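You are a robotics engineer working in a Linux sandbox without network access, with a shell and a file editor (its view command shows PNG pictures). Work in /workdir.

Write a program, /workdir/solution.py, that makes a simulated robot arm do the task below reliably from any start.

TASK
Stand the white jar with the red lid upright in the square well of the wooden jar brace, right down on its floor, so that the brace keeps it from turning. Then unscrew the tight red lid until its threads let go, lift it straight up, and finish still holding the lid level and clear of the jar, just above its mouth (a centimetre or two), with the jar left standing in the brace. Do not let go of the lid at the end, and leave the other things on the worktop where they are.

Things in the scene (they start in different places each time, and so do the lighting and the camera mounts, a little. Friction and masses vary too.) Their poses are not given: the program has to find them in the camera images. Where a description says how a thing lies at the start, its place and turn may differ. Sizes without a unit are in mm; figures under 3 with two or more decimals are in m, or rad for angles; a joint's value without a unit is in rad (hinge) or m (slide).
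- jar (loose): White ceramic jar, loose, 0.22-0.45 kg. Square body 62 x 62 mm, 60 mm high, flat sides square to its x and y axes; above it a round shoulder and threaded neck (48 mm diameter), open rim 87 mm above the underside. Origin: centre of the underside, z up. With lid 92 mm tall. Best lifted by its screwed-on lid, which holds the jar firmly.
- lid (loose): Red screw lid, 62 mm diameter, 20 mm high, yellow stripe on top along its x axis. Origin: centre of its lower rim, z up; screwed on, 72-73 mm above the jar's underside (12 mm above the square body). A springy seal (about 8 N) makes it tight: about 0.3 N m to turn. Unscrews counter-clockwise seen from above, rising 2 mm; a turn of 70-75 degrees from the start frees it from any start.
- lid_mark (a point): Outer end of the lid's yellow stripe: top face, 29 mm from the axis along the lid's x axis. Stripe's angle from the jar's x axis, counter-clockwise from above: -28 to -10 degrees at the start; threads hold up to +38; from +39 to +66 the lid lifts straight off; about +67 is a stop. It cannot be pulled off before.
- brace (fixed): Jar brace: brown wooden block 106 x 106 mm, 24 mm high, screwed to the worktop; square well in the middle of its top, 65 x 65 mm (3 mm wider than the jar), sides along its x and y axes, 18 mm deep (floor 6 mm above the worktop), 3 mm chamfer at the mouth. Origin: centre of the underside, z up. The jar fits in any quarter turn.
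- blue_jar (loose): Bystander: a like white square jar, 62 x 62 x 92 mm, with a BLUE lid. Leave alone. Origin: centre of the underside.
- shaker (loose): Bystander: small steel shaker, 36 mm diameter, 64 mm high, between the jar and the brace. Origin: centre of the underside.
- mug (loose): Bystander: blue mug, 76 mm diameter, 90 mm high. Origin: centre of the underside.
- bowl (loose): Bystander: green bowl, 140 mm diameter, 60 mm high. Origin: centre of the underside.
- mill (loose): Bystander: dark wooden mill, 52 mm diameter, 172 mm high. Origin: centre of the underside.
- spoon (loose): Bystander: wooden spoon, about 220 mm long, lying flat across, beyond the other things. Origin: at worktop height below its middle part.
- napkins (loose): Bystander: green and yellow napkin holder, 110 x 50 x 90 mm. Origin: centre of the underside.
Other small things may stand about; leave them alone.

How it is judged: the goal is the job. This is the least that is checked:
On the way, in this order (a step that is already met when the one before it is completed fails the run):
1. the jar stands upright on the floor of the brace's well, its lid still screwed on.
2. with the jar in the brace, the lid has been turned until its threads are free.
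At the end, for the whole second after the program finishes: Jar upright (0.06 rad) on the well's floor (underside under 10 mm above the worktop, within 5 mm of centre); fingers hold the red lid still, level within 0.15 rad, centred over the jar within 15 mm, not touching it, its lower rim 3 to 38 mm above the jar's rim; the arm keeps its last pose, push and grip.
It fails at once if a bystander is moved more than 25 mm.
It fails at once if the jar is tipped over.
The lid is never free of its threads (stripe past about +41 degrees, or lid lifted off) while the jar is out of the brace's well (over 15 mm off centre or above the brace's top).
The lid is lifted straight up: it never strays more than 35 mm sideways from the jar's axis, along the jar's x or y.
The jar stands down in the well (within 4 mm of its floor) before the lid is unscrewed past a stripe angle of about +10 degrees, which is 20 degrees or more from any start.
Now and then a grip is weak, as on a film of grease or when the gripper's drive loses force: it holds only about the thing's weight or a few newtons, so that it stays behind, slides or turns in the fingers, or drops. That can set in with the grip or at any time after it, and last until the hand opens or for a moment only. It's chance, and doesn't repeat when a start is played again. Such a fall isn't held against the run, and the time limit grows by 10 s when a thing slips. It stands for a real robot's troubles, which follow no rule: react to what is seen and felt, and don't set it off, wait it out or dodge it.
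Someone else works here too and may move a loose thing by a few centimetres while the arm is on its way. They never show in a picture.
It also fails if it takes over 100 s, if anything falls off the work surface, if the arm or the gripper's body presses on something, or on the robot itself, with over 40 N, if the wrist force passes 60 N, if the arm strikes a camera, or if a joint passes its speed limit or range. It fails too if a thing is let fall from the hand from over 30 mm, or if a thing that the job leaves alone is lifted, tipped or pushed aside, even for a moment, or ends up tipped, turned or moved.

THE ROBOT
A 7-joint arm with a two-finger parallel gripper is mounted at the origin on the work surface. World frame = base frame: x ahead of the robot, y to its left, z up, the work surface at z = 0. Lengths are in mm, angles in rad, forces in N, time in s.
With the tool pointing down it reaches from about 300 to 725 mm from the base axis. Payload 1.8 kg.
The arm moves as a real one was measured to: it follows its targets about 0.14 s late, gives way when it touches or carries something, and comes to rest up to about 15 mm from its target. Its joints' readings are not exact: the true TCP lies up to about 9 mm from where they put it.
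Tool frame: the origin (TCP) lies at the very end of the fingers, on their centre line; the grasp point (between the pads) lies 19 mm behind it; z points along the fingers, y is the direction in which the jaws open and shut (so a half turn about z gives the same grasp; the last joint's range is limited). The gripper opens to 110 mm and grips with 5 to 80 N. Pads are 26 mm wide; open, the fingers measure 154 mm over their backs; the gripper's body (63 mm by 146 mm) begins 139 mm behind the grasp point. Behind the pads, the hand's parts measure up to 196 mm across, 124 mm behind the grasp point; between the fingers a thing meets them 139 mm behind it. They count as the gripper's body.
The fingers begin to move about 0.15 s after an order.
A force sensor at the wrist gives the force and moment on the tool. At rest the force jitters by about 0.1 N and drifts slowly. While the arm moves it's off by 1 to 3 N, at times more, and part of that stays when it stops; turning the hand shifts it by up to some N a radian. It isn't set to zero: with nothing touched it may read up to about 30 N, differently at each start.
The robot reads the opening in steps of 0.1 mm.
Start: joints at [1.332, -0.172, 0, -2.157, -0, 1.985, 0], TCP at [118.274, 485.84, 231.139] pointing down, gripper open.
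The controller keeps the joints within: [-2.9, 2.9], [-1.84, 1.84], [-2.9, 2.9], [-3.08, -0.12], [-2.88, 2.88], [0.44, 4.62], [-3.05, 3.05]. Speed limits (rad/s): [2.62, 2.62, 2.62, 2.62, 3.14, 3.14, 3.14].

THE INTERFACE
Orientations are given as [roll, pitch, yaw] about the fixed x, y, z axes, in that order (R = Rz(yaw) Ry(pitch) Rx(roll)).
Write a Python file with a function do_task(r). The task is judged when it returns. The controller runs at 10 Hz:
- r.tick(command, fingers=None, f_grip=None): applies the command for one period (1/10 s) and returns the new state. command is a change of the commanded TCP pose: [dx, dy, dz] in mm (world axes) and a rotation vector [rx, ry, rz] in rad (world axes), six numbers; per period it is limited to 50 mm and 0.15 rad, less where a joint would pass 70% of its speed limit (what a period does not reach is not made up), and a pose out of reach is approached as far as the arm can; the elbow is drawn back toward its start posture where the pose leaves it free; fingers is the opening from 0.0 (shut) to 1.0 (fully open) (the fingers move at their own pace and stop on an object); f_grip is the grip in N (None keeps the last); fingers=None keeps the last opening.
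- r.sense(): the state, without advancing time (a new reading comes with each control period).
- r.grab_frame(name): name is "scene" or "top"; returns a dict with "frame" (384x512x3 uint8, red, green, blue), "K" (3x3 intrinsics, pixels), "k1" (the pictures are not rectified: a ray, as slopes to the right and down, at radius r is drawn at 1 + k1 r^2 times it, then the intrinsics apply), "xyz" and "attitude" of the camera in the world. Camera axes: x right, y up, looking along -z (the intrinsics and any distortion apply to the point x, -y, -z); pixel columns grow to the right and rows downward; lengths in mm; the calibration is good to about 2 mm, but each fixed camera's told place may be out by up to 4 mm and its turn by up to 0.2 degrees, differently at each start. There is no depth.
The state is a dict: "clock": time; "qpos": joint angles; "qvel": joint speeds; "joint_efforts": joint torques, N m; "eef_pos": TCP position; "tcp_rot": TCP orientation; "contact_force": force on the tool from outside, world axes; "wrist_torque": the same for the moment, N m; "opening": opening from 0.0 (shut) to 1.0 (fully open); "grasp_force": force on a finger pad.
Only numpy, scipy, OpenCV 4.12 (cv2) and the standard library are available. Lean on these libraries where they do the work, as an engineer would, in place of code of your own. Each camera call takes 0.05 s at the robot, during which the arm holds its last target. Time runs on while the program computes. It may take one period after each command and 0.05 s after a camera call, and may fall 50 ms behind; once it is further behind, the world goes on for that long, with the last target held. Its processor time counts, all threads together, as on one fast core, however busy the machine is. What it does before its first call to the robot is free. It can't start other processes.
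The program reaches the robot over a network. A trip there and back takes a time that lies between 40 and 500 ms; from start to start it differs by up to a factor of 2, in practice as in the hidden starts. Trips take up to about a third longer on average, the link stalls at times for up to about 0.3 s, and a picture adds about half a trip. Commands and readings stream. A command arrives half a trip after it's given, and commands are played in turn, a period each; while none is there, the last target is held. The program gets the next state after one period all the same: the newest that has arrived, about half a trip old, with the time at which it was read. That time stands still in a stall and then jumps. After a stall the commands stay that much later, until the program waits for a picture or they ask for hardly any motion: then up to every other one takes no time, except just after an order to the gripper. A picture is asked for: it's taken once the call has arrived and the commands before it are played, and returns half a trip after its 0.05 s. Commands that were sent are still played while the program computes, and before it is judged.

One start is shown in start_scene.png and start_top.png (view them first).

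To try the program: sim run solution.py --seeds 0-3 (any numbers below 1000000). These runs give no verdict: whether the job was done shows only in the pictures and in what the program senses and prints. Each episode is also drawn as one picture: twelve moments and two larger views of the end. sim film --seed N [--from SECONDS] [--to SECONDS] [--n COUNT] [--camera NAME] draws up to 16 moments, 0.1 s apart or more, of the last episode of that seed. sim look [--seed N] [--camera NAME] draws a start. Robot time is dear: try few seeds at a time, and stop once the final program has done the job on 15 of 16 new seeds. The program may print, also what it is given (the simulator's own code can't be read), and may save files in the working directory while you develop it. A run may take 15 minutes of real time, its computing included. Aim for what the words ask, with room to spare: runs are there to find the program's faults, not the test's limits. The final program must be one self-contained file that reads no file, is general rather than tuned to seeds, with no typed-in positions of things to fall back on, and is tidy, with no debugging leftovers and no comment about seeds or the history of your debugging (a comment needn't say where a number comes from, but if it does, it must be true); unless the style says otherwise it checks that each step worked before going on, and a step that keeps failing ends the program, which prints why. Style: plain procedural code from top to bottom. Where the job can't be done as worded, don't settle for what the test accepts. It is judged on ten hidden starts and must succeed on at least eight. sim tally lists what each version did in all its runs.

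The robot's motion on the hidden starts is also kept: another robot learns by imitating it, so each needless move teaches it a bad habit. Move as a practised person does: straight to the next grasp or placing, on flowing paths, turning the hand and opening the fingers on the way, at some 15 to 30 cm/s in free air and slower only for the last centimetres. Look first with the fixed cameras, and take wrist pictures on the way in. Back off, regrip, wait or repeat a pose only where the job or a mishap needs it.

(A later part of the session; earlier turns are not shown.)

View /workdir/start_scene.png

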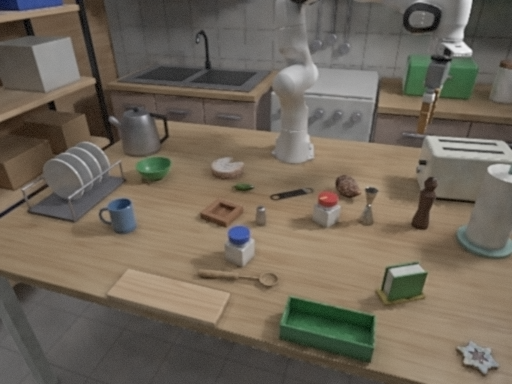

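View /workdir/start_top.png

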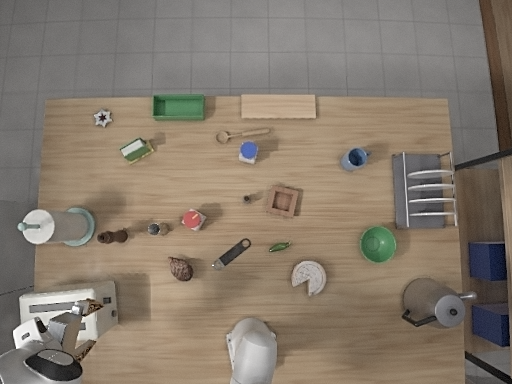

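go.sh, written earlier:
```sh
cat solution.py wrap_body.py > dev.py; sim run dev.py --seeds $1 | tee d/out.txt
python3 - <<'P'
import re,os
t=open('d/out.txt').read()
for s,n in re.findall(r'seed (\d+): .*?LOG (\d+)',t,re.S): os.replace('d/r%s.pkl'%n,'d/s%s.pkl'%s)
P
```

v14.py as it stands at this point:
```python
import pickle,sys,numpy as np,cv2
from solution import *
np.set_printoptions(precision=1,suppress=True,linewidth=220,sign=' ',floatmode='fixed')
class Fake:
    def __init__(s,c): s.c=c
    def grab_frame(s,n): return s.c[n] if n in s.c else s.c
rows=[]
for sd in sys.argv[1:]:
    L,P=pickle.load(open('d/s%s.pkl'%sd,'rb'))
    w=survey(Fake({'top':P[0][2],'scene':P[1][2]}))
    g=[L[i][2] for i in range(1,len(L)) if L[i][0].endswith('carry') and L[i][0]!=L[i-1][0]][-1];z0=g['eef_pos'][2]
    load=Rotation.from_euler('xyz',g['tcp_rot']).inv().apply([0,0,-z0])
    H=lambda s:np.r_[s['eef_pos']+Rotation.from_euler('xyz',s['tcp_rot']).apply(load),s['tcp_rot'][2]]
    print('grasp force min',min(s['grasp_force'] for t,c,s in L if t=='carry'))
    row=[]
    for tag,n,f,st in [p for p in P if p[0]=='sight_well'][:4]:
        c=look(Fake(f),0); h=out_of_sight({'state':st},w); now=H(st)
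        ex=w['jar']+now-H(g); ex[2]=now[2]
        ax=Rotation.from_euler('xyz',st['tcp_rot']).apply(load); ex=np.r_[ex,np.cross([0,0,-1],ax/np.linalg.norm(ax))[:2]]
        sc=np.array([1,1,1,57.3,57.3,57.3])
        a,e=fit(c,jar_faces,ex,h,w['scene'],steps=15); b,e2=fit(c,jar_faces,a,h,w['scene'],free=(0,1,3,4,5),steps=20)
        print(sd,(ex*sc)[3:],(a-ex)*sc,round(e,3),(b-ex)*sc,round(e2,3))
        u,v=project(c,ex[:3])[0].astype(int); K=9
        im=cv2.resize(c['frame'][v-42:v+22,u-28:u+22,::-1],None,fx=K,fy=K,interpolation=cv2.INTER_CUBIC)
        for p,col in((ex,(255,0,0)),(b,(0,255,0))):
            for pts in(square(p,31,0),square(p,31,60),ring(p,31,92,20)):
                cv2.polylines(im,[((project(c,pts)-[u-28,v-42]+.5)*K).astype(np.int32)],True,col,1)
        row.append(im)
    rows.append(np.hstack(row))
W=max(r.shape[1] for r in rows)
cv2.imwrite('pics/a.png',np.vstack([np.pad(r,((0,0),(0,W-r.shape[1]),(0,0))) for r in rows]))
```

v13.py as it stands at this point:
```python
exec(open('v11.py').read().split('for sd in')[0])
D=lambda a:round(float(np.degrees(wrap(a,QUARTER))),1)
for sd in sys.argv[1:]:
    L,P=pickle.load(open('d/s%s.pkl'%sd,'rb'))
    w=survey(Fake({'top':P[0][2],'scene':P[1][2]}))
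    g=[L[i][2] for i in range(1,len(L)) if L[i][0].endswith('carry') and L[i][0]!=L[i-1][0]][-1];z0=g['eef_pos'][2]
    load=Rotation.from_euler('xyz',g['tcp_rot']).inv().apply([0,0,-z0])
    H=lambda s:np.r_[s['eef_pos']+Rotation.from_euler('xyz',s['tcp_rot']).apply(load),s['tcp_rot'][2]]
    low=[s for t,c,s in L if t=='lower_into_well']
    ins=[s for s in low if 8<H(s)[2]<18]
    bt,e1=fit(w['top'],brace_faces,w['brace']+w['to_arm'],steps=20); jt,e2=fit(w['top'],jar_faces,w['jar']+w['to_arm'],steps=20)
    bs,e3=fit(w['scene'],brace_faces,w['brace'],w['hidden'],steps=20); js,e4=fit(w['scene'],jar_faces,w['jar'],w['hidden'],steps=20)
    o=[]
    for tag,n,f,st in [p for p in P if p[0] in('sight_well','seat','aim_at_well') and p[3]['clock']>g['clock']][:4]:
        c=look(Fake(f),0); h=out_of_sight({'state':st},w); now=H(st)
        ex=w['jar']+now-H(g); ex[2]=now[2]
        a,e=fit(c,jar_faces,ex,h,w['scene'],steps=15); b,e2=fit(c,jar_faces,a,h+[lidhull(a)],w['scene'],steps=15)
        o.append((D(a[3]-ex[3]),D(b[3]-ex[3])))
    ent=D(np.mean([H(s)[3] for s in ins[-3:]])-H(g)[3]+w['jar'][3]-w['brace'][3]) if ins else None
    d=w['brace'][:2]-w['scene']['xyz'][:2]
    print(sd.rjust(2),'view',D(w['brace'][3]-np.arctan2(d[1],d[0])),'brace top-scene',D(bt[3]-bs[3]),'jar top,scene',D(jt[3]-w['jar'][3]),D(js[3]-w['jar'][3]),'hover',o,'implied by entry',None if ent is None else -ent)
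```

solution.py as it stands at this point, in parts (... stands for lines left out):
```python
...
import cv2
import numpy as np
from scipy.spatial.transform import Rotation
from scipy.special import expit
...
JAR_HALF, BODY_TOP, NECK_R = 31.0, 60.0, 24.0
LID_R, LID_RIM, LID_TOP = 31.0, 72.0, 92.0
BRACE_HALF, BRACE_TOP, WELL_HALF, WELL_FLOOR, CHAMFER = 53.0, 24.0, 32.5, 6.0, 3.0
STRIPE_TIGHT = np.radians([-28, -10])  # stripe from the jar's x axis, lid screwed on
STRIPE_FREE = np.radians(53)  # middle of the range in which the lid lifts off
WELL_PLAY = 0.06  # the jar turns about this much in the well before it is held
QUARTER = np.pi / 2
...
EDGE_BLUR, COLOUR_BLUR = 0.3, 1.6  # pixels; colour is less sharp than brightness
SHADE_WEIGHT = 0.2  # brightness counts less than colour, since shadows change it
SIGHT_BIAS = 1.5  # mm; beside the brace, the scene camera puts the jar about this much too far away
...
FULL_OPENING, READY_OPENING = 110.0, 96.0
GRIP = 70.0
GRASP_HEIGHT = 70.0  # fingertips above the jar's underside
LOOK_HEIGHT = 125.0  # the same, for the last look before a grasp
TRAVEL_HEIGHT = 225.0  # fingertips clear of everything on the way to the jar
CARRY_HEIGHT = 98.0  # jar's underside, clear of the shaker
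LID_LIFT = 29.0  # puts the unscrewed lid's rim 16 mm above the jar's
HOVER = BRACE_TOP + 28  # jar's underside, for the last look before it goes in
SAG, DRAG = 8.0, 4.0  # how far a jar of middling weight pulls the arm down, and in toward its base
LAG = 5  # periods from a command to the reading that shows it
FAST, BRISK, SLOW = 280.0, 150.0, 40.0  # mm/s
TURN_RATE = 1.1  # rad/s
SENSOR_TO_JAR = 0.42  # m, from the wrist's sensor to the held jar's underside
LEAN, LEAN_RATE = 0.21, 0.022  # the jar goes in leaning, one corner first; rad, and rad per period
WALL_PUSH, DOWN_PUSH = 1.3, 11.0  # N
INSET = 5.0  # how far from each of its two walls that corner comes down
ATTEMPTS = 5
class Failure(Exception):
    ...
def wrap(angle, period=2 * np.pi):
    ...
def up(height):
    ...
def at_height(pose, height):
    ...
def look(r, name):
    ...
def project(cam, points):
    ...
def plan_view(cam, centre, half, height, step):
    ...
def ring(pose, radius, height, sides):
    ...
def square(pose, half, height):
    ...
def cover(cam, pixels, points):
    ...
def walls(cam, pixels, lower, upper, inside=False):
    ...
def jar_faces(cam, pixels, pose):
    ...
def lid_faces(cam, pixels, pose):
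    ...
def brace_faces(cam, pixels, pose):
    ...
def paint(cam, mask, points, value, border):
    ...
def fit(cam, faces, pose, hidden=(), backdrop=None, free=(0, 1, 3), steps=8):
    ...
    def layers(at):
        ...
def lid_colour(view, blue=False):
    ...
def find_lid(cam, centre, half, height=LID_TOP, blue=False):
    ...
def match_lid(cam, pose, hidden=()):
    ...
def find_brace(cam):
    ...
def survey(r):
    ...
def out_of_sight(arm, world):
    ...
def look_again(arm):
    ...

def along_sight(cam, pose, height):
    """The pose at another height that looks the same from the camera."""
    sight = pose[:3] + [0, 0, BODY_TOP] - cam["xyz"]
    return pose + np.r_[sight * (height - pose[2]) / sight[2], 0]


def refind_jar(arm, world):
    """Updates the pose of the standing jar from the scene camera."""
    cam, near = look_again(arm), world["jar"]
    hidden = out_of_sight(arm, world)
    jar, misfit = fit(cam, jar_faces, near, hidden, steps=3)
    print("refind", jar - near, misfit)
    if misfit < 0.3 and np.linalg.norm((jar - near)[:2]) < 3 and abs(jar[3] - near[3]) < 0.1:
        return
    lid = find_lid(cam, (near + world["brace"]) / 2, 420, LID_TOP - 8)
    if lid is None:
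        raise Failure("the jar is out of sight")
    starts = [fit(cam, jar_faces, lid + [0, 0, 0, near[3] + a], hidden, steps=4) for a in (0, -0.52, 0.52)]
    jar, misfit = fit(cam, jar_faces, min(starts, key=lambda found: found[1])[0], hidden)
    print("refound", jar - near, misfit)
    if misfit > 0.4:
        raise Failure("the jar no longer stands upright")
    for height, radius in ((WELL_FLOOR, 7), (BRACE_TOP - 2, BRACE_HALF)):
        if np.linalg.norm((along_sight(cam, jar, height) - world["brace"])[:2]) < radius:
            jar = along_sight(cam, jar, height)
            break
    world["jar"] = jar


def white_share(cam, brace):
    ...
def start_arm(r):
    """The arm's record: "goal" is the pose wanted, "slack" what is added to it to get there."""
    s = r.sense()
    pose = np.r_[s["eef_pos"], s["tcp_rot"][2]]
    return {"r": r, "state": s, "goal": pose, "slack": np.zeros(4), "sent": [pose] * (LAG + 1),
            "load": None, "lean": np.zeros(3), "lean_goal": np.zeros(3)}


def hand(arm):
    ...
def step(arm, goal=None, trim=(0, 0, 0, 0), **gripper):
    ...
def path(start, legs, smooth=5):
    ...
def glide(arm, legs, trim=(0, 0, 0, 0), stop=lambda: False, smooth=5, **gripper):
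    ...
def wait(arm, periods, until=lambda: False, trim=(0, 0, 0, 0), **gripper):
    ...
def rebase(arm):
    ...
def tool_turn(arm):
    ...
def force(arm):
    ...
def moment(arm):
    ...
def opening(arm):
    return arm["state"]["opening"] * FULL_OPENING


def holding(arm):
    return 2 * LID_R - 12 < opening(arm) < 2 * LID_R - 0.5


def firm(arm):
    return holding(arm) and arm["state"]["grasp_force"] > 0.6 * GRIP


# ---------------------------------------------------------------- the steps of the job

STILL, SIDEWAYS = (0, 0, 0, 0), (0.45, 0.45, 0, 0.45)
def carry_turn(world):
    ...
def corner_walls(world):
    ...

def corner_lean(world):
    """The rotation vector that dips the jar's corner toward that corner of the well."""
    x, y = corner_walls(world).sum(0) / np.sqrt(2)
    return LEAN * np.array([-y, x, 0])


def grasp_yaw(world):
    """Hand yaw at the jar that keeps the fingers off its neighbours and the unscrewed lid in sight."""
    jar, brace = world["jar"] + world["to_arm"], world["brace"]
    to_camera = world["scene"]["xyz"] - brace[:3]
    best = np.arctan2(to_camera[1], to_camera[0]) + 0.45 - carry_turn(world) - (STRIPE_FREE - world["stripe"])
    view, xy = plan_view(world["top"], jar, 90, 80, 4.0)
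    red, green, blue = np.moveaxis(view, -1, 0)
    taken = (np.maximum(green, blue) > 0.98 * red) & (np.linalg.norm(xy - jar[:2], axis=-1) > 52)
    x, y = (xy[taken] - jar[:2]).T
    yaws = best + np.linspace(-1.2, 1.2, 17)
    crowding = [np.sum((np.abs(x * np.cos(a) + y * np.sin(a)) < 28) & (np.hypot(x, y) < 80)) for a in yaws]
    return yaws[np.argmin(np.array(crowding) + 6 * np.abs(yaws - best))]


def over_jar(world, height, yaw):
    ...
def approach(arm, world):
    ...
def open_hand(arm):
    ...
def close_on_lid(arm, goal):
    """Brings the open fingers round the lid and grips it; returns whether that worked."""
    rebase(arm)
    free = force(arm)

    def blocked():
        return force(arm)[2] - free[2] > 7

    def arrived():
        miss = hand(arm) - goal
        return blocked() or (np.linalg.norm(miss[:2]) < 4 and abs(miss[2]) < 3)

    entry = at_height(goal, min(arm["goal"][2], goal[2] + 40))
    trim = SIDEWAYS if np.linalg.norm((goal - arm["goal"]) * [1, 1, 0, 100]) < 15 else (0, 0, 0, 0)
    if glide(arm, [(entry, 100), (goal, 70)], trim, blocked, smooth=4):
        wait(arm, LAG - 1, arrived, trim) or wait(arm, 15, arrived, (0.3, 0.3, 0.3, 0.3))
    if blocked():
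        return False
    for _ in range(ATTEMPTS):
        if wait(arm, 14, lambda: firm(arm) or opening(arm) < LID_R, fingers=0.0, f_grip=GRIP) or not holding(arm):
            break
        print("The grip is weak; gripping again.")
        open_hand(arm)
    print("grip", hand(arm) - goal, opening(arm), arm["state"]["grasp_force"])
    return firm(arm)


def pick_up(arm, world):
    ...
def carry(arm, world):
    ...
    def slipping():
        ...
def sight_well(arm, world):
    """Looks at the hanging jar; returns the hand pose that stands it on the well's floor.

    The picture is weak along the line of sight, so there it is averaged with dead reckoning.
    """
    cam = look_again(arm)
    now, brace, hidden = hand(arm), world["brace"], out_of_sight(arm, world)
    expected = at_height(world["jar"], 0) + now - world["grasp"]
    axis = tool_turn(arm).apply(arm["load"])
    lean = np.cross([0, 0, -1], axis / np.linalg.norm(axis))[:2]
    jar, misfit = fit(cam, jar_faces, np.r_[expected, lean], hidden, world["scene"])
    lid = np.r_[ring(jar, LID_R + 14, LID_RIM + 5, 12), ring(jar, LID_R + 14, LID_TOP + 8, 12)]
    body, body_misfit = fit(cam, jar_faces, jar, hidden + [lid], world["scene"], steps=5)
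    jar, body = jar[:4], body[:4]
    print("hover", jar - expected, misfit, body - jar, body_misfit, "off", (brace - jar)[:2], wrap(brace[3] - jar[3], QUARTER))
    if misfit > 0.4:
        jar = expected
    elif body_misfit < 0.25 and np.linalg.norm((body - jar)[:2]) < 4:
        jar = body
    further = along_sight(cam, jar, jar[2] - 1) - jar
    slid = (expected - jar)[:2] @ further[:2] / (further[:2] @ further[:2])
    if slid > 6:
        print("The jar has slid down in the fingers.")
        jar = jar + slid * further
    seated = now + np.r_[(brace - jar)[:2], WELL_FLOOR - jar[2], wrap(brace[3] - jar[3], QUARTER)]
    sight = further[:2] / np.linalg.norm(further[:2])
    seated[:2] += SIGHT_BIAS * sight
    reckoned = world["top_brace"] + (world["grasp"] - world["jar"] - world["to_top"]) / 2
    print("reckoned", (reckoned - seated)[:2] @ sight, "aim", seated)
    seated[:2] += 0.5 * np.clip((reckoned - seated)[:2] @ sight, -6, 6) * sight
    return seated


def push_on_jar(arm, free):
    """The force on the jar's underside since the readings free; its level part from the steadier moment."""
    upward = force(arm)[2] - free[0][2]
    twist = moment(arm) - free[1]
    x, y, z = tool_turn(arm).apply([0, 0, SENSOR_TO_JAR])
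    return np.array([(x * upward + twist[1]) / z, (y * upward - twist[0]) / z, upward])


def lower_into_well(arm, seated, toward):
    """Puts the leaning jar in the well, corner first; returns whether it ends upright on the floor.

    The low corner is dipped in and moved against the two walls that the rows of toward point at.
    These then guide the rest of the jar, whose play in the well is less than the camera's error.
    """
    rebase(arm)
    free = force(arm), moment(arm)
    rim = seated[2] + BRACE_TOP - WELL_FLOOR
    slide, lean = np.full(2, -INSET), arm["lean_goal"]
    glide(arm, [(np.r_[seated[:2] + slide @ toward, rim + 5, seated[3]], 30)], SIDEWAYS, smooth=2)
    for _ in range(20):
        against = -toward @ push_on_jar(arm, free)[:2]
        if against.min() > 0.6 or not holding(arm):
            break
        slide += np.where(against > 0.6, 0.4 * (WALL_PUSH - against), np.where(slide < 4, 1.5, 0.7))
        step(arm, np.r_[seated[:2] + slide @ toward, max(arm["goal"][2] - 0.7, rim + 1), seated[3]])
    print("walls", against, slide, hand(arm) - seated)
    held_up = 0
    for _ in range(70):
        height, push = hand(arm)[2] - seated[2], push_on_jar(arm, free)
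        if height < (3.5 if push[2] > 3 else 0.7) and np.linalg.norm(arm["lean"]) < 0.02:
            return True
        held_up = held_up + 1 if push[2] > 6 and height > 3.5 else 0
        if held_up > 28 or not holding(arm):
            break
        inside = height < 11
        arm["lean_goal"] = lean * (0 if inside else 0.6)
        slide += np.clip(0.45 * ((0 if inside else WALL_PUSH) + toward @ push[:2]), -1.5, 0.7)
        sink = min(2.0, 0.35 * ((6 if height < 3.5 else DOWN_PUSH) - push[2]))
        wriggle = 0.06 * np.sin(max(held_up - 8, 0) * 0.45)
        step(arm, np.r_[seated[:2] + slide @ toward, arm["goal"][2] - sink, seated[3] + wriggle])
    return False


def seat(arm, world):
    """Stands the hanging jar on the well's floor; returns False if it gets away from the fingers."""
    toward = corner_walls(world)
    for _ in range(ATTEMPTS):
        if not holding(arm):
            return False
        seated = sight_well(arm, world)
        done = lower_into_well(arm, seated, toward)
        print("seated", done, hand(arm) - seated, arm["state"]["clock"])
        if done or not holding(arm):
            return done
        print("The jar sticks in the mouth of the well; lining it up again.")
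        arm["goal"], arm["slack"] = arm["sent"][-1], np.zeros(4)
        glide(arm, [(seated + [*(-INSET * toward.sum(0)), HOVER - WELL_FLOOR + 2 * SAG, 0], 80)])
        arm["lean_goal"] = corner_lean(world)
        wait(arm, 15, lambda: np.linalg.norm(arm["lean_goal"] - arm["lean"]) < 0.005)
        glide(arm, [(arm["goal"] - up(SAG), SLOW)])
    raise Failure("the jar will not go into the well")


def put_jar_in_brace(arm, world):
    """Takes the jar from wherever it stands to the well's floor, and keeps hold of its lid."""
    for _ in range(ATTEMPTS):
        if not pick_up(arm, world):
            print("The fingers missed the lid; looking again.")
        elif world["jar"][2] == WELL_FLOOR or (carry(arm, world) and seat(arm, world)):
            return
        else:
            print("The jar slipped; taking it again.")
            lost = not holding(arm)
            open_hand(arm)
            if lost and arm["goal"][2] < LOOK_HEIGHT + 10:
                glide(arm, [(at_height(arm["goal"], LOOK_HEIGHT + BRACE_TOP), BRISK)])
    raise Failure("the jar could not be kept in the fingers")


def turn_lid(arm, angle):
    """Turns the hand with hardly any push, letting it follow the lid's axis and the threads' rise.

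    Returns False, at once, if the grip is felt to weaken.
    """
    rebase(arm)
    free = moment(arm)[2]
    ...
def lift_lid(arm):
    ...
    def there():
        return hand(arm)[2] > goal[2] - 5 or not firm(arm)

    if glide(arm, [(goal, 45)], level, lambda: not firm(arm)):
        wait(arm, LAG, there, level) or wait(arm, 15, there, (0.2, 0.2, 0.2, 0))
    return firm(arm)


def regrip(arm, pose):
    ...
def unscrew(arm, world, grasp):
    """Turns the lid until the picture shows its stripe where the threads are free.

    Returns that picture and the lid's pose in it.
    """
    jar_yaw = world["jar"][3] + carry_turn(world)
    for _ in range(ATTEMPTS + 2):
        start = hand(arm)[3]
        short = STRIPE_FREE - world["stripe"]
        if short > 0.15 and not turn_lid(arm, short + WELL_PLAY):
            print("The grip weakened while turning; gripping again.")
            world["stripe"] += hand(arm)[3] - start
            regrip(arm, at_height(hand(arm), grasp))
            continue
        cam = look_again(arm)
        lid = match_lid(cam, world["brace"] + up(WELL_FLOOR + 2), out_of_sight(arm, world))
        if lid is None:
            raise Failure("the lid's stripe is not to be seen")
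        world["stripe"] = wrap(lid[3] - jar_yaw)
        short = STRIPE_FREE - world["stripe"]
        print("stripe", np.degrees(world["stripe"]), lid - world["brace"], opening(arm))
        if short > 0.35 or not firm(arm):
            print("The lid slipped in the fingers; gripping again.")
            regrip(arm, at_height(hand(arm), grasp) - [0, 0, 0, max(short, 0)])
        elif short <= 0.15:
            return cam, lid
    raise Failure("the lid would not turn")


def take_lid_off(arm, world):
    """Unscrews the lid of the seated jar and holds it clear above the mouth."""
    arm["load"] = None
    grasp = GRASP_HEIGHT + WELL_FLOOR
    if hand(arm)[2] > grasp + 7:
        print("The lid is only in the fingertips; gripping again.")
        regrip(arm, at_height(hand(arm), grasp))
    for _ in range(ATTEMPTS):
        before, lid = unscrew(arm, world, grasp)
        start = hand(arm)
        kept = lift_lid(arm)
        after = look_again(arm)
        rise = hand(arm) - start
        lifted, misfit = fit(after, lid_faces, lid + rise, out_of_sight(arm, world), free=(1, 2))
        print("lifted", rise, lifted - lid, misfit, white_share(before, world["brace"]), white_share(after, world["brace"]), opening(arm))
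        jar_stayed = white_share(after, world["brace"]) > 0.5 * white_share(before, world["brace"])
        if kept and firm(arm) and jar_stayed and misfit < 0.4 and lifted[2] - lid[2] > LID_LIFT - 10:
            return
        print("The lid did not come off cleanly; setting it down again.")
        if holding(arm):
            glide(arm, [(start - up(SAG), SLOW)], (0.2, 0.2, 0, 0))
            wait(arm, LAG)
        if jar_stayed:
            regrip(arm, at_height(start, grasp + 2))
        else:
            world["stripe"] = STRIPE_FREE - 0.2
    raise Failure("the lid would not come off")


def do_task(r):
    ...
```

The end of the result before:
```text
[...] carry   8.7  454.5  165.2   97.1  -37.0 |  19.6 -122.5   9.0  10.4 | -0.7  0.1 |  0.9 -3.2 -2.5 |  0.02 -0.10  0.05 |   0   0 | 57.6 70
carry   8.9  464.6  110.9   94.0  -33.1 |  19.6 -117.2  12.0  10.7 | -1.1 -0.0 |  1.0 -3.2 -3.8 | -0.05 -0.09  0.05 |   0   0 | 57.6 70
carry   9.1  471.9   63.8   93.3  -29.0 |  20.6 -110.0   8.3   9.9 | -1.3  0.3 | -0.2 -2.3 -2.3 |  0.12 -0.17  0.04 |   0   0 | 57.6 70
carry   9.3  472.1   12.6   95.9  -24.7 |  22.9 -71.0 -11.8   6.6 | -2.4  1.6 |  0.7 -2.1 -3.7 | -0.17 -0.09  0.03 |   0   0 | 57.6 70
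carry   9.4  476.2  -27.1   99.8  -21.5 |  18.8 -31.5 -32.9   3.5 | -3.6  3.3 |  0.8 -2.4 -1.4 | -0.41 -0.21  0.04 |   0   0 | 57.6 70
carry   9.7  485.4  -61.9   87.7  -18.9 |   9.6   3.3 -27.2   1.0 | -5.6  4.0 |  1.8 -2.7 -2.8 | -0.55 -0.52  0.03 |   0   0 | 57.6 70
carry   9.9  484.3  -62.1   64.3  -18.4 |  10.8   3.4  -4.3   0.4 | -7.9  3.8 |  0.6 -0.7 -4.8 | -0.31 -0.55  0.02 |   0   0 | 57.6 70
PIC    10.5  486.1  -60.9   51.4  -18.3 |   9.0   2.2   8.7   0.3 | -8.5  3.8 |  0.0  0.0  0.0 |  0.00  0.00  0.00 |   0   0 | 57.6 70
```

```bash
cd /workdir && cat > v15.py <<'P'
exec(open('v14.py').read().split('rows=[]')[0])
import time
for sd in sys.argv[1:]:
    L,P=pickle.load(open('d/s%s.pkl'%sd,'rb'))
    w=survey(Fake({'top':P[0][2],'scene':P[1][2]}))
    g=[L[i][2] for i in range(1,len(L)) if L[i][0].endswith('carry') and L[i][0]!=L[i-1][0]][-1];z0=g['eef_pos'][2]
    load=Rotation.from_euler('xyz',g['tcp_rot']).inv().apply([0,0,-z0])
    H=lambda s:np.r_[s['eef_pos']+Rotation.from_euler('xyz',s['tcp_rot']).apply(load),s['tcp_rot'][2]]
    d=w['brace'][:2]-w['scene']['xyz'][:2]; d/=np.linalg.norm(d); M=np.array([d,[-d[1],d[0]]])
    S=lambda p:np.r_[M@p[:2],p[3]*57.3,M@[p[5],-p[4]]*57.3]
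    s0,_=fit(w['scene'],jar_faces,np.r_[w['jar'],0,0],w['hidden'],free=(0,1,3,4,5),steps=20)
    print(sd,'standing (along,cross,yaw,lean along,lean cross)',S(s0-np.r_[w['jar'],0,0]),'jaw dir',M@Rotation.from_euler('xyz',g['tcp_rot']).apply([0,1,0])[:2])
    for tag,n,f,st in [p for p in P if p[0] in('sight_well','seat','aim_at_well') and p[3]['clock']>g['clock']][:3]:
        c=look(Fake(f),0); h=out_of_sight({'state':st},w); now=H(st)
        ex=w['jar']+now-H(g); ex[2]=now[2]
        ax=Rotation.from_euler('xyz',st['tcp_rot']).apply(load); ex=np.r_[ex,np.cross([0,0,-1],ax/np.linalg.norm(ax))[:2]]
        a,e=fit(c,jar_faces,ex,h,w['scene']); t=time.time(); b,e2=fit(c,jar_faces,a,h,w['scene'],free=(0,1,3,4,5),steps=8); t=time.time()-t
        print('    ',S(a-ex),round(e,3),S(b-ex),round(e2,3),'%.2fs'%t)
P
python3 v15.py 1 2 3 5 6 7 9 10 11 12 13 15 16 8 4 0 14
```

```text
1 standing (along,cross,yaw,lean along,lean cross) [ 0.7  0.4  0.1 -1.0 -0.3] jaw dir [ 1.0 -0.1]
     [-2.8  2.2  3.0  0.0  0.0] 0.086 [-3.4  1.6  2.2  0.8  0.8] 0.082 0.11s
2 standing (along,cross,yaw,lean along,lean cross) [11.1 -4.2 -1.9 -8.3  3.0] jaw dir [ 0.4  0.9]
     [ 1.5 -2.1 -2.6  0.0  0.0] 0.126 [ 1.4 -3.2 -3.1  0.3  1.5] 0.125 0.12s
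3 standing (along,cross,yaw,lean along,lean cross) [ 1.5  0.1 -0.7 -1.3 -0.4] jaw dir [ 0.6  0.8]
     [-0.9  5.4 -0.6  0.0  0.0] 0.167 [-0.3  3.8 -1.4  0.0  2.1] 0.15 0.13s
5 standing (along,cross,yaw,lean along,lean cross) [ 1.9  0.1 -0.5 -1.4  0.2] jaw dir [ 0.3  1.0]
     [-2.8  6.2 -0.2  0.0  0.0] 0.152 [-3.1  5.4 -0.9  0.8  1.6] 0.145 0.14s
     [-2.8  6.3 -0.3  0.0  0.0] 0.15 [-2.7  5.5 -1.0  0.7  1.7] 0.143 0.15s
     [-2.5  6.3 -0.5  0.0  0.0] 0.145 [-3.0  5.6 -1.2  0.9  1.6] 0.136 0.17s
6 standing (along,cross,yaw,lean along,lean cross) [ 14.4  -6.8  -2.6 -10.3   4.9] jaw dir [ 0.7  0.7]
     [ 0.6  0.1  0.6  0.0  0.0] 0.16 [ 0.6 -2.5 -1.0  1.4  3.5] 0.146 0.08s
7 standing (along,cross,yaw,lean along,lean cross) [ 2.3  0.1  0.1 -2.2 -0.4] jaw dir [ 1.0  0.1]
     [ 6.3  5.3  0.8  0.0  0.0] 0.187 [ 4.7  3.8 -0.7  1.7  1.7] 0.197 0.07s
9 standing (along,cross,yaw,lean along,lean cross) [ 4.1  0.4 -1.1 -3.0  0.1] jaw dir [ 1.0  0.3]
     [-0.3  1.7  0.2  0.0  0.0] 0.112 [-4.6  0.6 -0.2  6.7  1.8] 0.105 0.12s
     [-0.9  2.7  0.1  0.0  0.0] 0.104 [-3.0  2.6  0.3  3.3  0.4] 0.105 0.11s
10 standing (along,cross,yaw,lean along,lean cross) [ 9.2 -2.7  0.1 -9.5  2.2] jaw dir [ 0.2  1.0]
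     [ 0.2 -0.9 -1.6  0.0  0.0] 0.143 [ 0.9 -1.8 -3.2 -0.8  0.8] 0.139 0.08s
11 standing (along,cross,yaw,lean along,lean cross) [ 4.0 -2.2 -1.1 -4.5  2.2] jaw dir [ 0.7  0.7]
     [ 0.8 -2.5 -2.8  0.0  0.0] 0.149 [ 0.5 -4.6 -3.5  0.6  3.0] 0.131 0.09s
12 standing (along,cross,yaw,lean along,lean cross) [ 0.8 -0.8 -2.2 -0.8  0.8] jaw dir [ 0.7  0.7]
     [-2.6  5.5  3.0  0.0  0.0] 0.111 [-3.4  5.4  2.7  0.9  0.5] 0.105 0.12s
     [-2.5  6.0  5.4  0.0  0.0] 0.107 [-2.9  5.8  5.2  0.5  0.5] 0.105 0.12s
13 standing (along,cross,yaw,lean along,lean cross) [ 2.2 -0.5 -0.2 -1.4  0.7] jaw dir [ 0.5  0.9]
     [-3.2  4.8 -3.7  0.0  0.0] 0.145 [-2.5  4.9 -3.6 -1.3 -0.2] 0.14 0.14s
15 standing (along,cross,yaw,lean along,lean cross) [ 3.8 -4.0 -1.2 -3.3  3.2] jaw dir [ 0.7  0.7]
     [ 0.0 -5.3 -2.5  0.0  0.0] 0.118 [-0.8 -6.7 -3.3  1.3  2.1] 0.109 0.13s
     [-1.8 -6.6 -2.5  0.0  0.0] 0.123 [-2.8 -8.2 -3.5  1.6  2.5] 0.109 0.13s
16 standing (along,cross,yaw,lean along,lean cross) [ 2.9  0.6 -0.9 -2.7 -0.7] jaw dir [ 1.0  0.2]
     [ 1.7  5.8 -0.0  0.0  0.0] 0.141 [-0.9  4.5 -0.5  3.3  2.1] 0.125 0.12s
8 standing (along,cross,yaw,lean along,lean cross) [ 0.4  0.6  1.7 -0.5 -0.3] jaw dir [ 0.5  0.9]
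     [ 3.0 -1.5 -3.6  0.0  0.0] 0.138 [ 3.3 -2.2 -4.5  0.2  0.7] 0.134 0.12s
4 standing (along,cross,yaw,lean along,lean cross) [ 3.6 -1.5 -0.7 -2.4  1.1] jaw dir [ 0.8  0.6]
     [-9.2 -2.7  0.7  0.0  0.0] 0.149 [-8.4 -6.4 -0.7  0.2  5.1] 0.125 0.14s
     [-5.5 -2.2 -1.9  0.0  0.0] 0.149 [-6.2 -6.7 -4.4  2.2  5.7] 0.119 0.14s
     [-6.1 -2.3 -5.4  0.0  0.0] 0.154 [-8.7 -6.7 -8.2  4.3  5.5] 0.126 0.10s
0 standing (along,cross,yaw,lean along,lean cross) [ 7.6 -2.4 -1.4 -5.2  1.6] jaw dir [ 0.9  0.5]
     [ 1.7 -0.9 -0.8  0.0  0.0] 0.2 [ 1.7 -4.3 -2.6  1.1  4.9] 0.166 0.12s
     [ 5.4 -2.0 -3.1  0.0  0.0] 0.194 [ 6.9 -6.3 -4.0 -0.1  6.6] 0.138 0.09s
     [ 6.6  0.6  0.7  0.0  0.0] 0.21 [12.2 -6.8 -4.2 -3.0  7.7] 0.152 0.12s
14 standing (along,cross,yaw,lean along,lean cross) [ 4.2 -1.1 -1.5 -3.4  0.7] jaw dir [ 0.2  1.0]
     [ 0.3  3.8  1.1  0.0  0.0] 0.146 [ 2.3  3.3  0.5 -3.0  0.5] 0.144 0.07s
     [ 1.0  4.2  1.7  0.0  0.0] 0.138 [ 3.7  4.2  1.6 -4.1  0.2] 0.139 0.11s
     [ 1.5  4.2  2.8  0.0  0.0] 0.13 [ 3.9  3.7  2.3 -3.8  0.6] 0.133 0.12s
```

```bash
cd /workdir && python3 - <<'P'
t=open('solution.py').read()
def rep(a,b):
    global t
    assert t.count(a)==1,(t.count(a),a)
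    t=t.replace(a,b)
a=t.index('def lower_into_well'); b=t.index('def put_jar_in_brace')
t=t[:a]+'''def lower_into_well(arm, seated, toward):
    """Puts the leaning jar in the well, corner first, and rights it, as far down as it will go.

    The low corner is dipped in and moved against the two walls that the rows of toward point at.
    These then guide the rest of the jar, whose play in the well is less than the camera's error.
    Returns whether the hand came down to the seated pose.
    """
    rebase(arm)
    free = force(arm), moment(arm)
    rim = seated[2] + BRACE_TOP - WELL_FLOOR
    slide = np.full(2, -INSET)

    def slid_to(height):
        return np.r_[seated[:2] + slide @ toward, height, seated[3]]

    glide(arm, [(slid_to(rim + 3), 32)], SIDEWAYS, smooth=2)
    for _ in range(20):
        against = -toward @ push_on_jar(arm, free)[:2]
        if against.min() > 0.6 or not holding(arm):
            break
        slide += np.where(against > 0.6, 0.4 * (WALL_PUSH - against), np.where(slide < 4, 1.5, 0.7))
        step(arm, slid_to(max(arm["goal"][2] - 0.7, rim - 2)))
    print("walls", against, slide, hand(arm) - seated)
    arm["lean_goal"] = 0.6 * arm["lean_goal"]
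    mark, stalled = np.inf, 0
    for _ in range(60):
        height, push = hand(arm)[2] - seated[2], push_on_jar(arm, free)
        mark, stalled = (height, 0) if height < mark - 1.5 or push[2] < 6 else (mark, stalled + 1)
        inside, upright = height < 11, np.linalg.norm(arm["lean"]) < 0.02
        if upright and height < (3.5 if push[2] > 3 else 0.7):
            return True
        if (upright and stalled > 12) or not holding(arm):
            break
        if inside or stalled > 6:
            arm["lean_goal"] = np.zeros(3)
        slide += np.clip(0.45 * ((0 if inside else WALL_PUSH) + toward @ push[:2]), -1.5, 0.7)
        step(arm, slid_to(arm["goal"][2] - min(2.0, 0.35 * ((6 if height < 3.5 else DOWN_PUSH) - push[2]))))
    return False


def seen_in_well(arm, world):
    """Whether the picture shows the lid as low as it is with the jar on the well's floor."""
    cam, brace = look_again(arm), world["brace"]
    halfway = np.r_[brace[:2], (WELL_FLOOR + BRACE_TOP) / 2, seated_yaw(world) + world["stripe"]]
    lid, misfit = fit(cam, lid_faces, halfway, out_of_sight(arm, world), free=(0, 1))
    print("seen in well", lid[2] - depth_below(cam, lid, brace), misfit)
    return misfit < 0.4 and lid[2] - depth_below(cam, lid, brace) < WELL_FLOOR + 7


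def seat(arm, world):
    """Stands the hanging jar on the well's floor; returns False if it gets away from the fingers."""
    toward = corner_walls(world)
    for _ in range(ATTEMPTS):
        if not holding(arm):
            return False
        seated = sight_well(arm, world)
        done = lower_into_well(arm, seated, toward)
        print("seated", done, hand(arm) - seated, arm["state"]["clock"])
        if not holding(arm):
            return False
        if done or seen_in_well(arm, world):
            return True
        print("The jar sticks in the mouth of the well; lining it up again.")
        arm["goal"], arm["slack"] = arm["sent"][-1], np.zeros(4)
        hover = seated + [*(-INSET * toward.sum(0)), HOVER - WELL_FLOOR + SAG, 0]
        glide(arm, [(hover + up(SAG), 80)])
        arm["lean_goal"] = corner_lean(world)
        glide(arm, [(hover, 10)])
        wait(arm, 1)
    raise Failure("the jar will not go into the well")


'''+t[b:]
rep('''    further = along_sight(cam, jar, jar[2] - 1) - jar
    slid = (expected - jar)[:2] @ further[:2] / (further[:2] @ further[:2])
    if slid > 6:
        print("The jar has slid down in the fingers.")
        jar = jar + slid * further
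''','''    slid = depth_below(cam, jar, expected)
    if slid > (0 if has_slid(arm) else 6):
        print("The jar has slid down in the fingers.", slid)
        jar = along_sight(cam, jar, jar[2] - slid)
''')
rep('''    sight = further[:2] / np.linalg.norm(further[:2])
''','''    sight = (brace[:2] - cam["xyz"][:2]) / np.linalg.norm(brace[:2] - cam["xyz"][:2])
''')
rep('''def refind_jar''','''def depth_below(cam, pose, place):
    """How much lower than a pose the line of sight through it passes closest to a place's axis."""
    further = (along_sight(cam, pose, pose[2] - 1) - pose)[:2]
    return (place - pose)[:2] @ further / (further @ further)


def refind_jar''')
rep('''def firm(arm):''','''def has_slid(arm):
    """The fingers flex more, and so close further, when the lid slides toward their tips."""
    return opening(arm) < arm["width"] - 1.5


def firm(arm):''')
rep('"load": None, "lean"','"load": None, "width": 0.0, "lean"')
rep('''    return firm(arm)


def pick_up''','''    arm["width"] = opening(arm)
    return firm(arm)


def pick_up''')
rep('''def grasp_yaw''','''def seated_yaw(world):
    return world["jar"][3] + carry_turn(world)


def grasp_yaw''')
rep('''    jar_yaw = world["jar"][3] + carry_turn(world)
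''','')
rep('wrap(lid[3] - jar_yaw)','wrap(lid[3] - seated_yaw(world))')
rep('''    for _ in range(ATTEMPTS):
        open_hand(arm)
        if close_on_lid''','''    arm["goal"], arm["slack"] = np.r_[hand(arm)[:3], arm["sent"][-1][3]], np.zeros(4)
    for _ in range(ATTEMPTS):
        open_hand(arm)
        if close_on_lid''')
rep('''    if hand(arm)[2] > grasp + 7:
        print("The lid is only in the fingertips; gripping again.")
        regrip(arm, at_height(hand(arm), grasp))
''','''    if has_slid(arm) or hand(arm)[2] > grasp + 8:
        print("The lid is only in the fingertips; gripping again.")
        wait(arm, LAG - 1)
        regrip(arm, at_height(hand(arm), grasp))
''')
open('solution.py','w').write(t)
P
cat > v16.py <<'P'
exec(open('v14.py').read().split('rows=[]')[0])
import solution
for sd in sys.argv[1:]:
    L,P=pickle.load(open('d/s%s.pkl'%sd,'rb'))
    w=survey(Fake({'top':P[0][2],'scene':P[1][2]}))
    for tag,n,f,st in P[3:]:
        r=Fake(f); r.sense=lambda:st
        w['stripe']=.9 if tag!='sight_well' else w['stripe']
        print(sd,tag,round(st['eef_pos'][2]-70),end=' '); print('   ->',seen_in_well({'r':r,'state':st,'sent':[0]},w))
P
python3 v16.py 6 8 9 12 13 14 15 16 | paste - -
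```

```text
6 sight_well 49 seen in well 31.847344495221645 0.17627536693480902	   -> False
6 unscrew 13 seen in well 12.190660084425254 0.1922965764515088	   -> True
6 take_lid_off 41 seen in well 18.030660898953506 0.1838690530716892	   -> False
8 sight_well 49 seen in well 27.837982590154695 0.1879438743285699	   -> False
8 unscrew 12 seen in well 11.10347046822201 0.15631831657523101	   -> True
8 take_lid_off 40 seen in well 16.94787264495248 0.14662188849837157	   -> False
9 sight_well 42 seen in well 19.804688746603013 0.1499928956745339	   -> False
9 sight_well 37 seen in well 13.191403397400181 0.14053967043654927	   -> False
9 unscrew 6 seen in well 10.200340823010148 0.2252076882347701	   -> True
9 take_lid_off 34 seen in well 15.859317899908568 0.18223403587691095	   -> False
12 sight_well 45 seen in well 22.425420678222217 0.14718838250621621	   -> False
12 sight_well 48 seen in well 24.589971070277354 0.16271469779542758	   -> False
12 unscrew 8 seen in well 8.895397140262748 0.14293120054406763	   -> True
12 take_lid_off 36 seen in well 11.995647657533436 0.14174969757618325	   -> True
13 sight_well 45 seen in well 26.14103870434467 0.15680877234709395	   -> False
13 unscrew 6 seen in well 9.568214846114834 0.15652701210242312	   -> True
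13 take_lid_off 34 seen in well 14.375863115403686 0.1593616231944536	   -> False
14 sight_well 47 seen in well 22.02671245894328 0.17098357724564237	   -> False
14 sight_well 51 seen in well 21.643339951633962 0.17899388040938968	   -> False
14 sight_well 51 seen in well 21.74572273408187 0.1649593551503049	   -> False
14 unscrew 6 seen in well 9.927671229310864 0.17443004314433821	   -> True
14 take_lid_off 33 seen in well 15.378174678873497 0.17546172732414228	   -> False
15 sight_well 43 seen in well 26.70188550521989 0.1228436319834845	   -> False
15 sight_well 39 seen in well 21.670530355251323 0.11330340385332499	   -> False
15 unscrew 7 seen in well 9.456009066858268 0.1726083922851025	   -> True
15 take_lid_off 35 seen in well 15.486320189419043 0.15573065895606508	   -> False
16 sight_well 46 seen in well 20.860954271248097 0.25374195731773147	   -> False
16 unscrew 6 seen in well 11.319374995951776 0.15021230407666755	   -> True
16 take_lid_off 34 seen in well 13.73842089285591 0.13099762950774888	   -> False
```

```bash
cd /workdir && python3 - <<'P'
t=open('solution.py').read()
def rep(a,b):
    global t
    assert t.count(a)==1,(t.count(a),a)
    t=t.replace(a,b)
rep('''    halfway = np.r_[brace[:2], (WELL_FLOOR + BRACE_TOP) / 2, seated_yaw(world) + world["stripe"]]
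    lid, misfit = fit(cam, lid_faces, halfway, out_of_sight(arm, world), free=(0, 1))
''','''    expected = np.r_[brace[:2], hand(arm)[2] - world["grasp"][2], seated_yaw(world) + world["stripe"]]
    lid, misfit = fit(cam, lid_faces, expected, out_of_sight(arm, world), free=(0, 1), steps=15)
''')
rep("< WELL_FLOOR + 7\n","< WELL_FLOOR + 7.5\n")
open('solution.py','w').write(t)
P
bash go.sh 0,4,5,9,15,17 | grep -v "drawn\|printed\|LOG\|refind"
```

```text
seed 0: ran (20.32 s, 0.68 s of it while the program computed)
  peaks (forces smoothed over 0.04 s; joint_speed as a share of its limit): {'wrist_N': 9.42, 'joint_speed': 0.38}
    [429.6  236.79   0.    -0.2 ] [493.27 -62.38   0.     0.23] [3.84 0.47 0.   0.  ] -10.0
    grip [ 2.4   1.78  2.07 -0.  ] 57.622081447963794 69.92998569344479
    hover [-1.   -0.06  0.    0.01] 0.18560653610789785 [ 0.11  1.68  0.   -0.04] 0.14524659371531135 off [13.27  0.66] -0.0023200120385602485
    reckoned 2.5933940655998753 aim [498.98 -62.25  78.07  -0.28]
    walls [0.64 2.42] [11.    4.74] [ 1.21 -1.2  18.71 -0.  ]
    seated True [ 0.59 -1.15  2.61  0.02] 14.7417
    stripe 58.400214992078986 [-3.84 -1.9   8.    1.02] 57.622081447963794
    lifted [ 2.11  0.66 27.84  0.  ] [ 2.11  3.24 26.97  0.  ] 0.2218979449105498 0.76 0.6628571428571428 57.622081447963794
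    Done: the jar stands in the brace and its lid is held above it.
seed 4: ran (26.47 s, 0.72 s of it while the program computed)
  peaks (forces smoothed over 0.04 s; joint_speed as a share of its limit): {'wrist_N': 9.26, 'joint_speed': 0.35}
    [502.48 131.38   0.    -0.53] [ 451.07 -168.23    0.      1.25] [6.19 0.66 0.   0.  ] -14.133697172619948
    grip [ 2.18  2.31  0.17 -0.  ] 57.39113122171946 69.8889409086263
    hover [ 4.97  3.93  0.   -0.  ] 0.14000399548005937 [-0.42  0.22  0.   -0.01] 0.10069870706507174 off [ 6.96 -6.81] -0.0005539839885284614
    The jar has slid down in the fingers. 3.034088898403342
    reckoned 0.375963223158689 aim [ 458.86 -167.67   79.21   -0.29]
    walls [0.89 0.82] [6.8 6.8] [ 1.19 -1.93 20.22 -0.  ]
    seated True [0.81 1.58 3.5  0.01] 14.8583
    The lid is only in the fingertips; gripping again.
    grip [-0.57  0.07  1.49 -0.  ] 54.85067873303167 70.01167502543012
    The grip weakened while turning; gripping again.
    grip [ 0.53  1.06 -0.16  0.04] 55.31257918552037 71.28341000037182
    stripe 46.02353623062489 [-8.36  1.33  8.   -0.77] 55.19710407239819
    lifted [ 0.2   3.19 28.24  0.01] [ 0.2   4.62 26.17  0.01] 0.19937127263836874 0.6620689655172414 0.6482758620689655 55.19710407239819
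    Done: the jar stands in the brace and its lid is held above it.
seed 5: ran (22.51 s, 0.48 s of it while the program computed)
  peaks (forces smoothed over 0.04 s; joint_speed as a share of its limit): {'wrist_N': 7.05, 'joint_speed': 0.35}
    [ 545.76 -251.84    0.      0.03] [530.78 332.68   0.     1.11] [0.92 2.58 0.   0.  ] -19.008400481422722
    grip [ 2.98 -0.02 -3.11  0.01] 58.430407239819004 70.5632158711569
    hover [ 7.84 -8.07  0.    0.01] 0.15796263447310918 [-0.28  0.49  0.   -0.02] 0.12071359433331569 off [-2.74 13.74] 0.00040834942921064155
    reckoned -7.378116054992028 aim [525.63 342.85  72.89  -0.81]
    walls [0.75 0.78] [7.72 8.2 ] [ 2.24  1.4  18.19 -0.  ]
    seated True [2.68 1.75 3.48 0.01] 17.0083
    stripe 59.03834698496864 [-1.97  4.17  8.   -0.54] 58.31493212669684
    lifted [ 2.83 -0.21 28.1   0.01] [ 2.83  1.3  27.9   0.01] 0.18315178556140566 0.9954128440366973 0.9954128440366973 58.31493212669684
    Done: the jar stands in the brace and its lid is held above it.
seed 9: ran (28.1 s, 0.92 s of it while the program computed)
  peaks (forces smoothed over 0.04 s; joint_speed as a share of its limit): {'wrist_N': 6.51, 'joint_speed': 0.34}
    [ 565.73 -204.81    0.      0.04] [627.74 202.4    0.     0.43] [ 3.34  0.46  0.   -0.  ] -25.431691741706665
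    grip [ 2.98 -0.43 -3.38 -0.  ] 58.08398190045249 69.99645851351488
    The jar slipped; taking it again.
    refound [-12.05   3.24   0.     0.04] 0.1559249728039439
    grip [1.25 0.56 0.57 0.  ] 56.12090497737557 70.66153547833682
    hover [ 2.47 -1.66  0.    0.01] 0.13651907893160023 [ 0.05  1.21  0.   -0.03] 0.07581112045679483 off [6.7  6.02] 0.01043376901940074
    reckoned -3.202000886752137 aim [628.32 203.67  76.57  -0.83]
    walls [0.76 1.67] [6.1  5.48] [-1.87 -0.12 20.71  0.  ]
    seated True [-2.04  2.5   3.06  0.02] 22.3167
    stripe 60.87049491417823 [-3.95 -0.87  8.    1.06] 55.428054298642536
    lifted [ 2.05 -0.59 27.61  0.01] [ 2.05  0.36 27.1   0.01] 0.251959155504696 0.9212328767123288 0.934931506849315 55.31257918552037
    Done: the jar stands in the brace and its lid is held above it.
seed 15: ran (21.47 s, 0.47 s of it while the program computed)
  peaks (forces smoothed over 0.04 s; joint_speed as a share of its limit): {'wrist_N': 8.34, 'joint_speed': 0.43}
    [525.08 350.71   0.    -0.17] [ 620.6  -220.69    0.      1.42] [-2.17 -1.93  0.    0.  ] -17.65855358102994
    grip [ 2.03  2.63 -2.55 -0.  ] 57.622081447963794 70.05542494704628
    hover [-1.69  3.55  0.   -0.06] 0.11854714299556682 [ 0.46  0.46  0.   -0.  ] 0.09301001996514507 off [ 4.09 -8.51] 0.05131459083986023
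    reckoned 3.947806157450538 aim [ 620.41 -224.78   73.45   -0.18]
    walls [0.64 0.86] [9.6 9.6] [ 1.04 -3.1  16.69 -0.  ]
    seated True [ 2.3  -2.25  3.45  0.01] 16.0167
    stripe 55.349936219233975 [-4.4  -1.99  8.   -0.6 ] 57.622081447963794
    lifted [-0.04 -3.25 28.    0.01] [-0.04 -3.28 27.07  0.01] 0.22974736791947034 0.9899497487437185 0.9849246231155779 57.622081447963794
    Done: the jar stands in the brace and its lid is held above it.
seed 17: ran (18.77 s, 0.46 s of it while the program computed)
  peaks (forces smoothed over 0.04 s; joint_speed as a share of its limit): {'wrist_N': 6.87, 'joint_speed': 0.35}
    [591.93 155.65   0.    -0.04] [ 487.46 -131.94    0.      0.12] [-4.8   0.43  0.    0.  ] -21.1754452047502
    grip [ 2.93  4.17  1.48 -0.  ] 58.19945701357466 69.99990452003544
    hover [ 0.89  4.3   0.   -0.02] 0.16723155258366212 [ 0.3   0.31  0.   -0.  ] 0.12490616142764155 off [11.66 -2.36] 0.02633533586892345
    reckoned -1.2506886671432338 aim [ 483.02 -132.57   77.48   -0.4 ]
    walls [1.33 0.69] [6.1 6.1] [ 0.28 -0.18 20.39 -0.  ]
    seated True [3.09 1.78 2.63 0.01] 13.325
    stripe 51.29973289079166 [-4.85  0.93  8.    0.9 ] 58.19945701357466
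    lifted [ 1.59  2.92 28.07  0.01] [ 1.59  4.31 27.25  0.01] 0.21423050157225018 0.8 0.8176470588235294 58.19945701357466
    Done: the jar stands in the brace and its lid is held above it.
6 run
```

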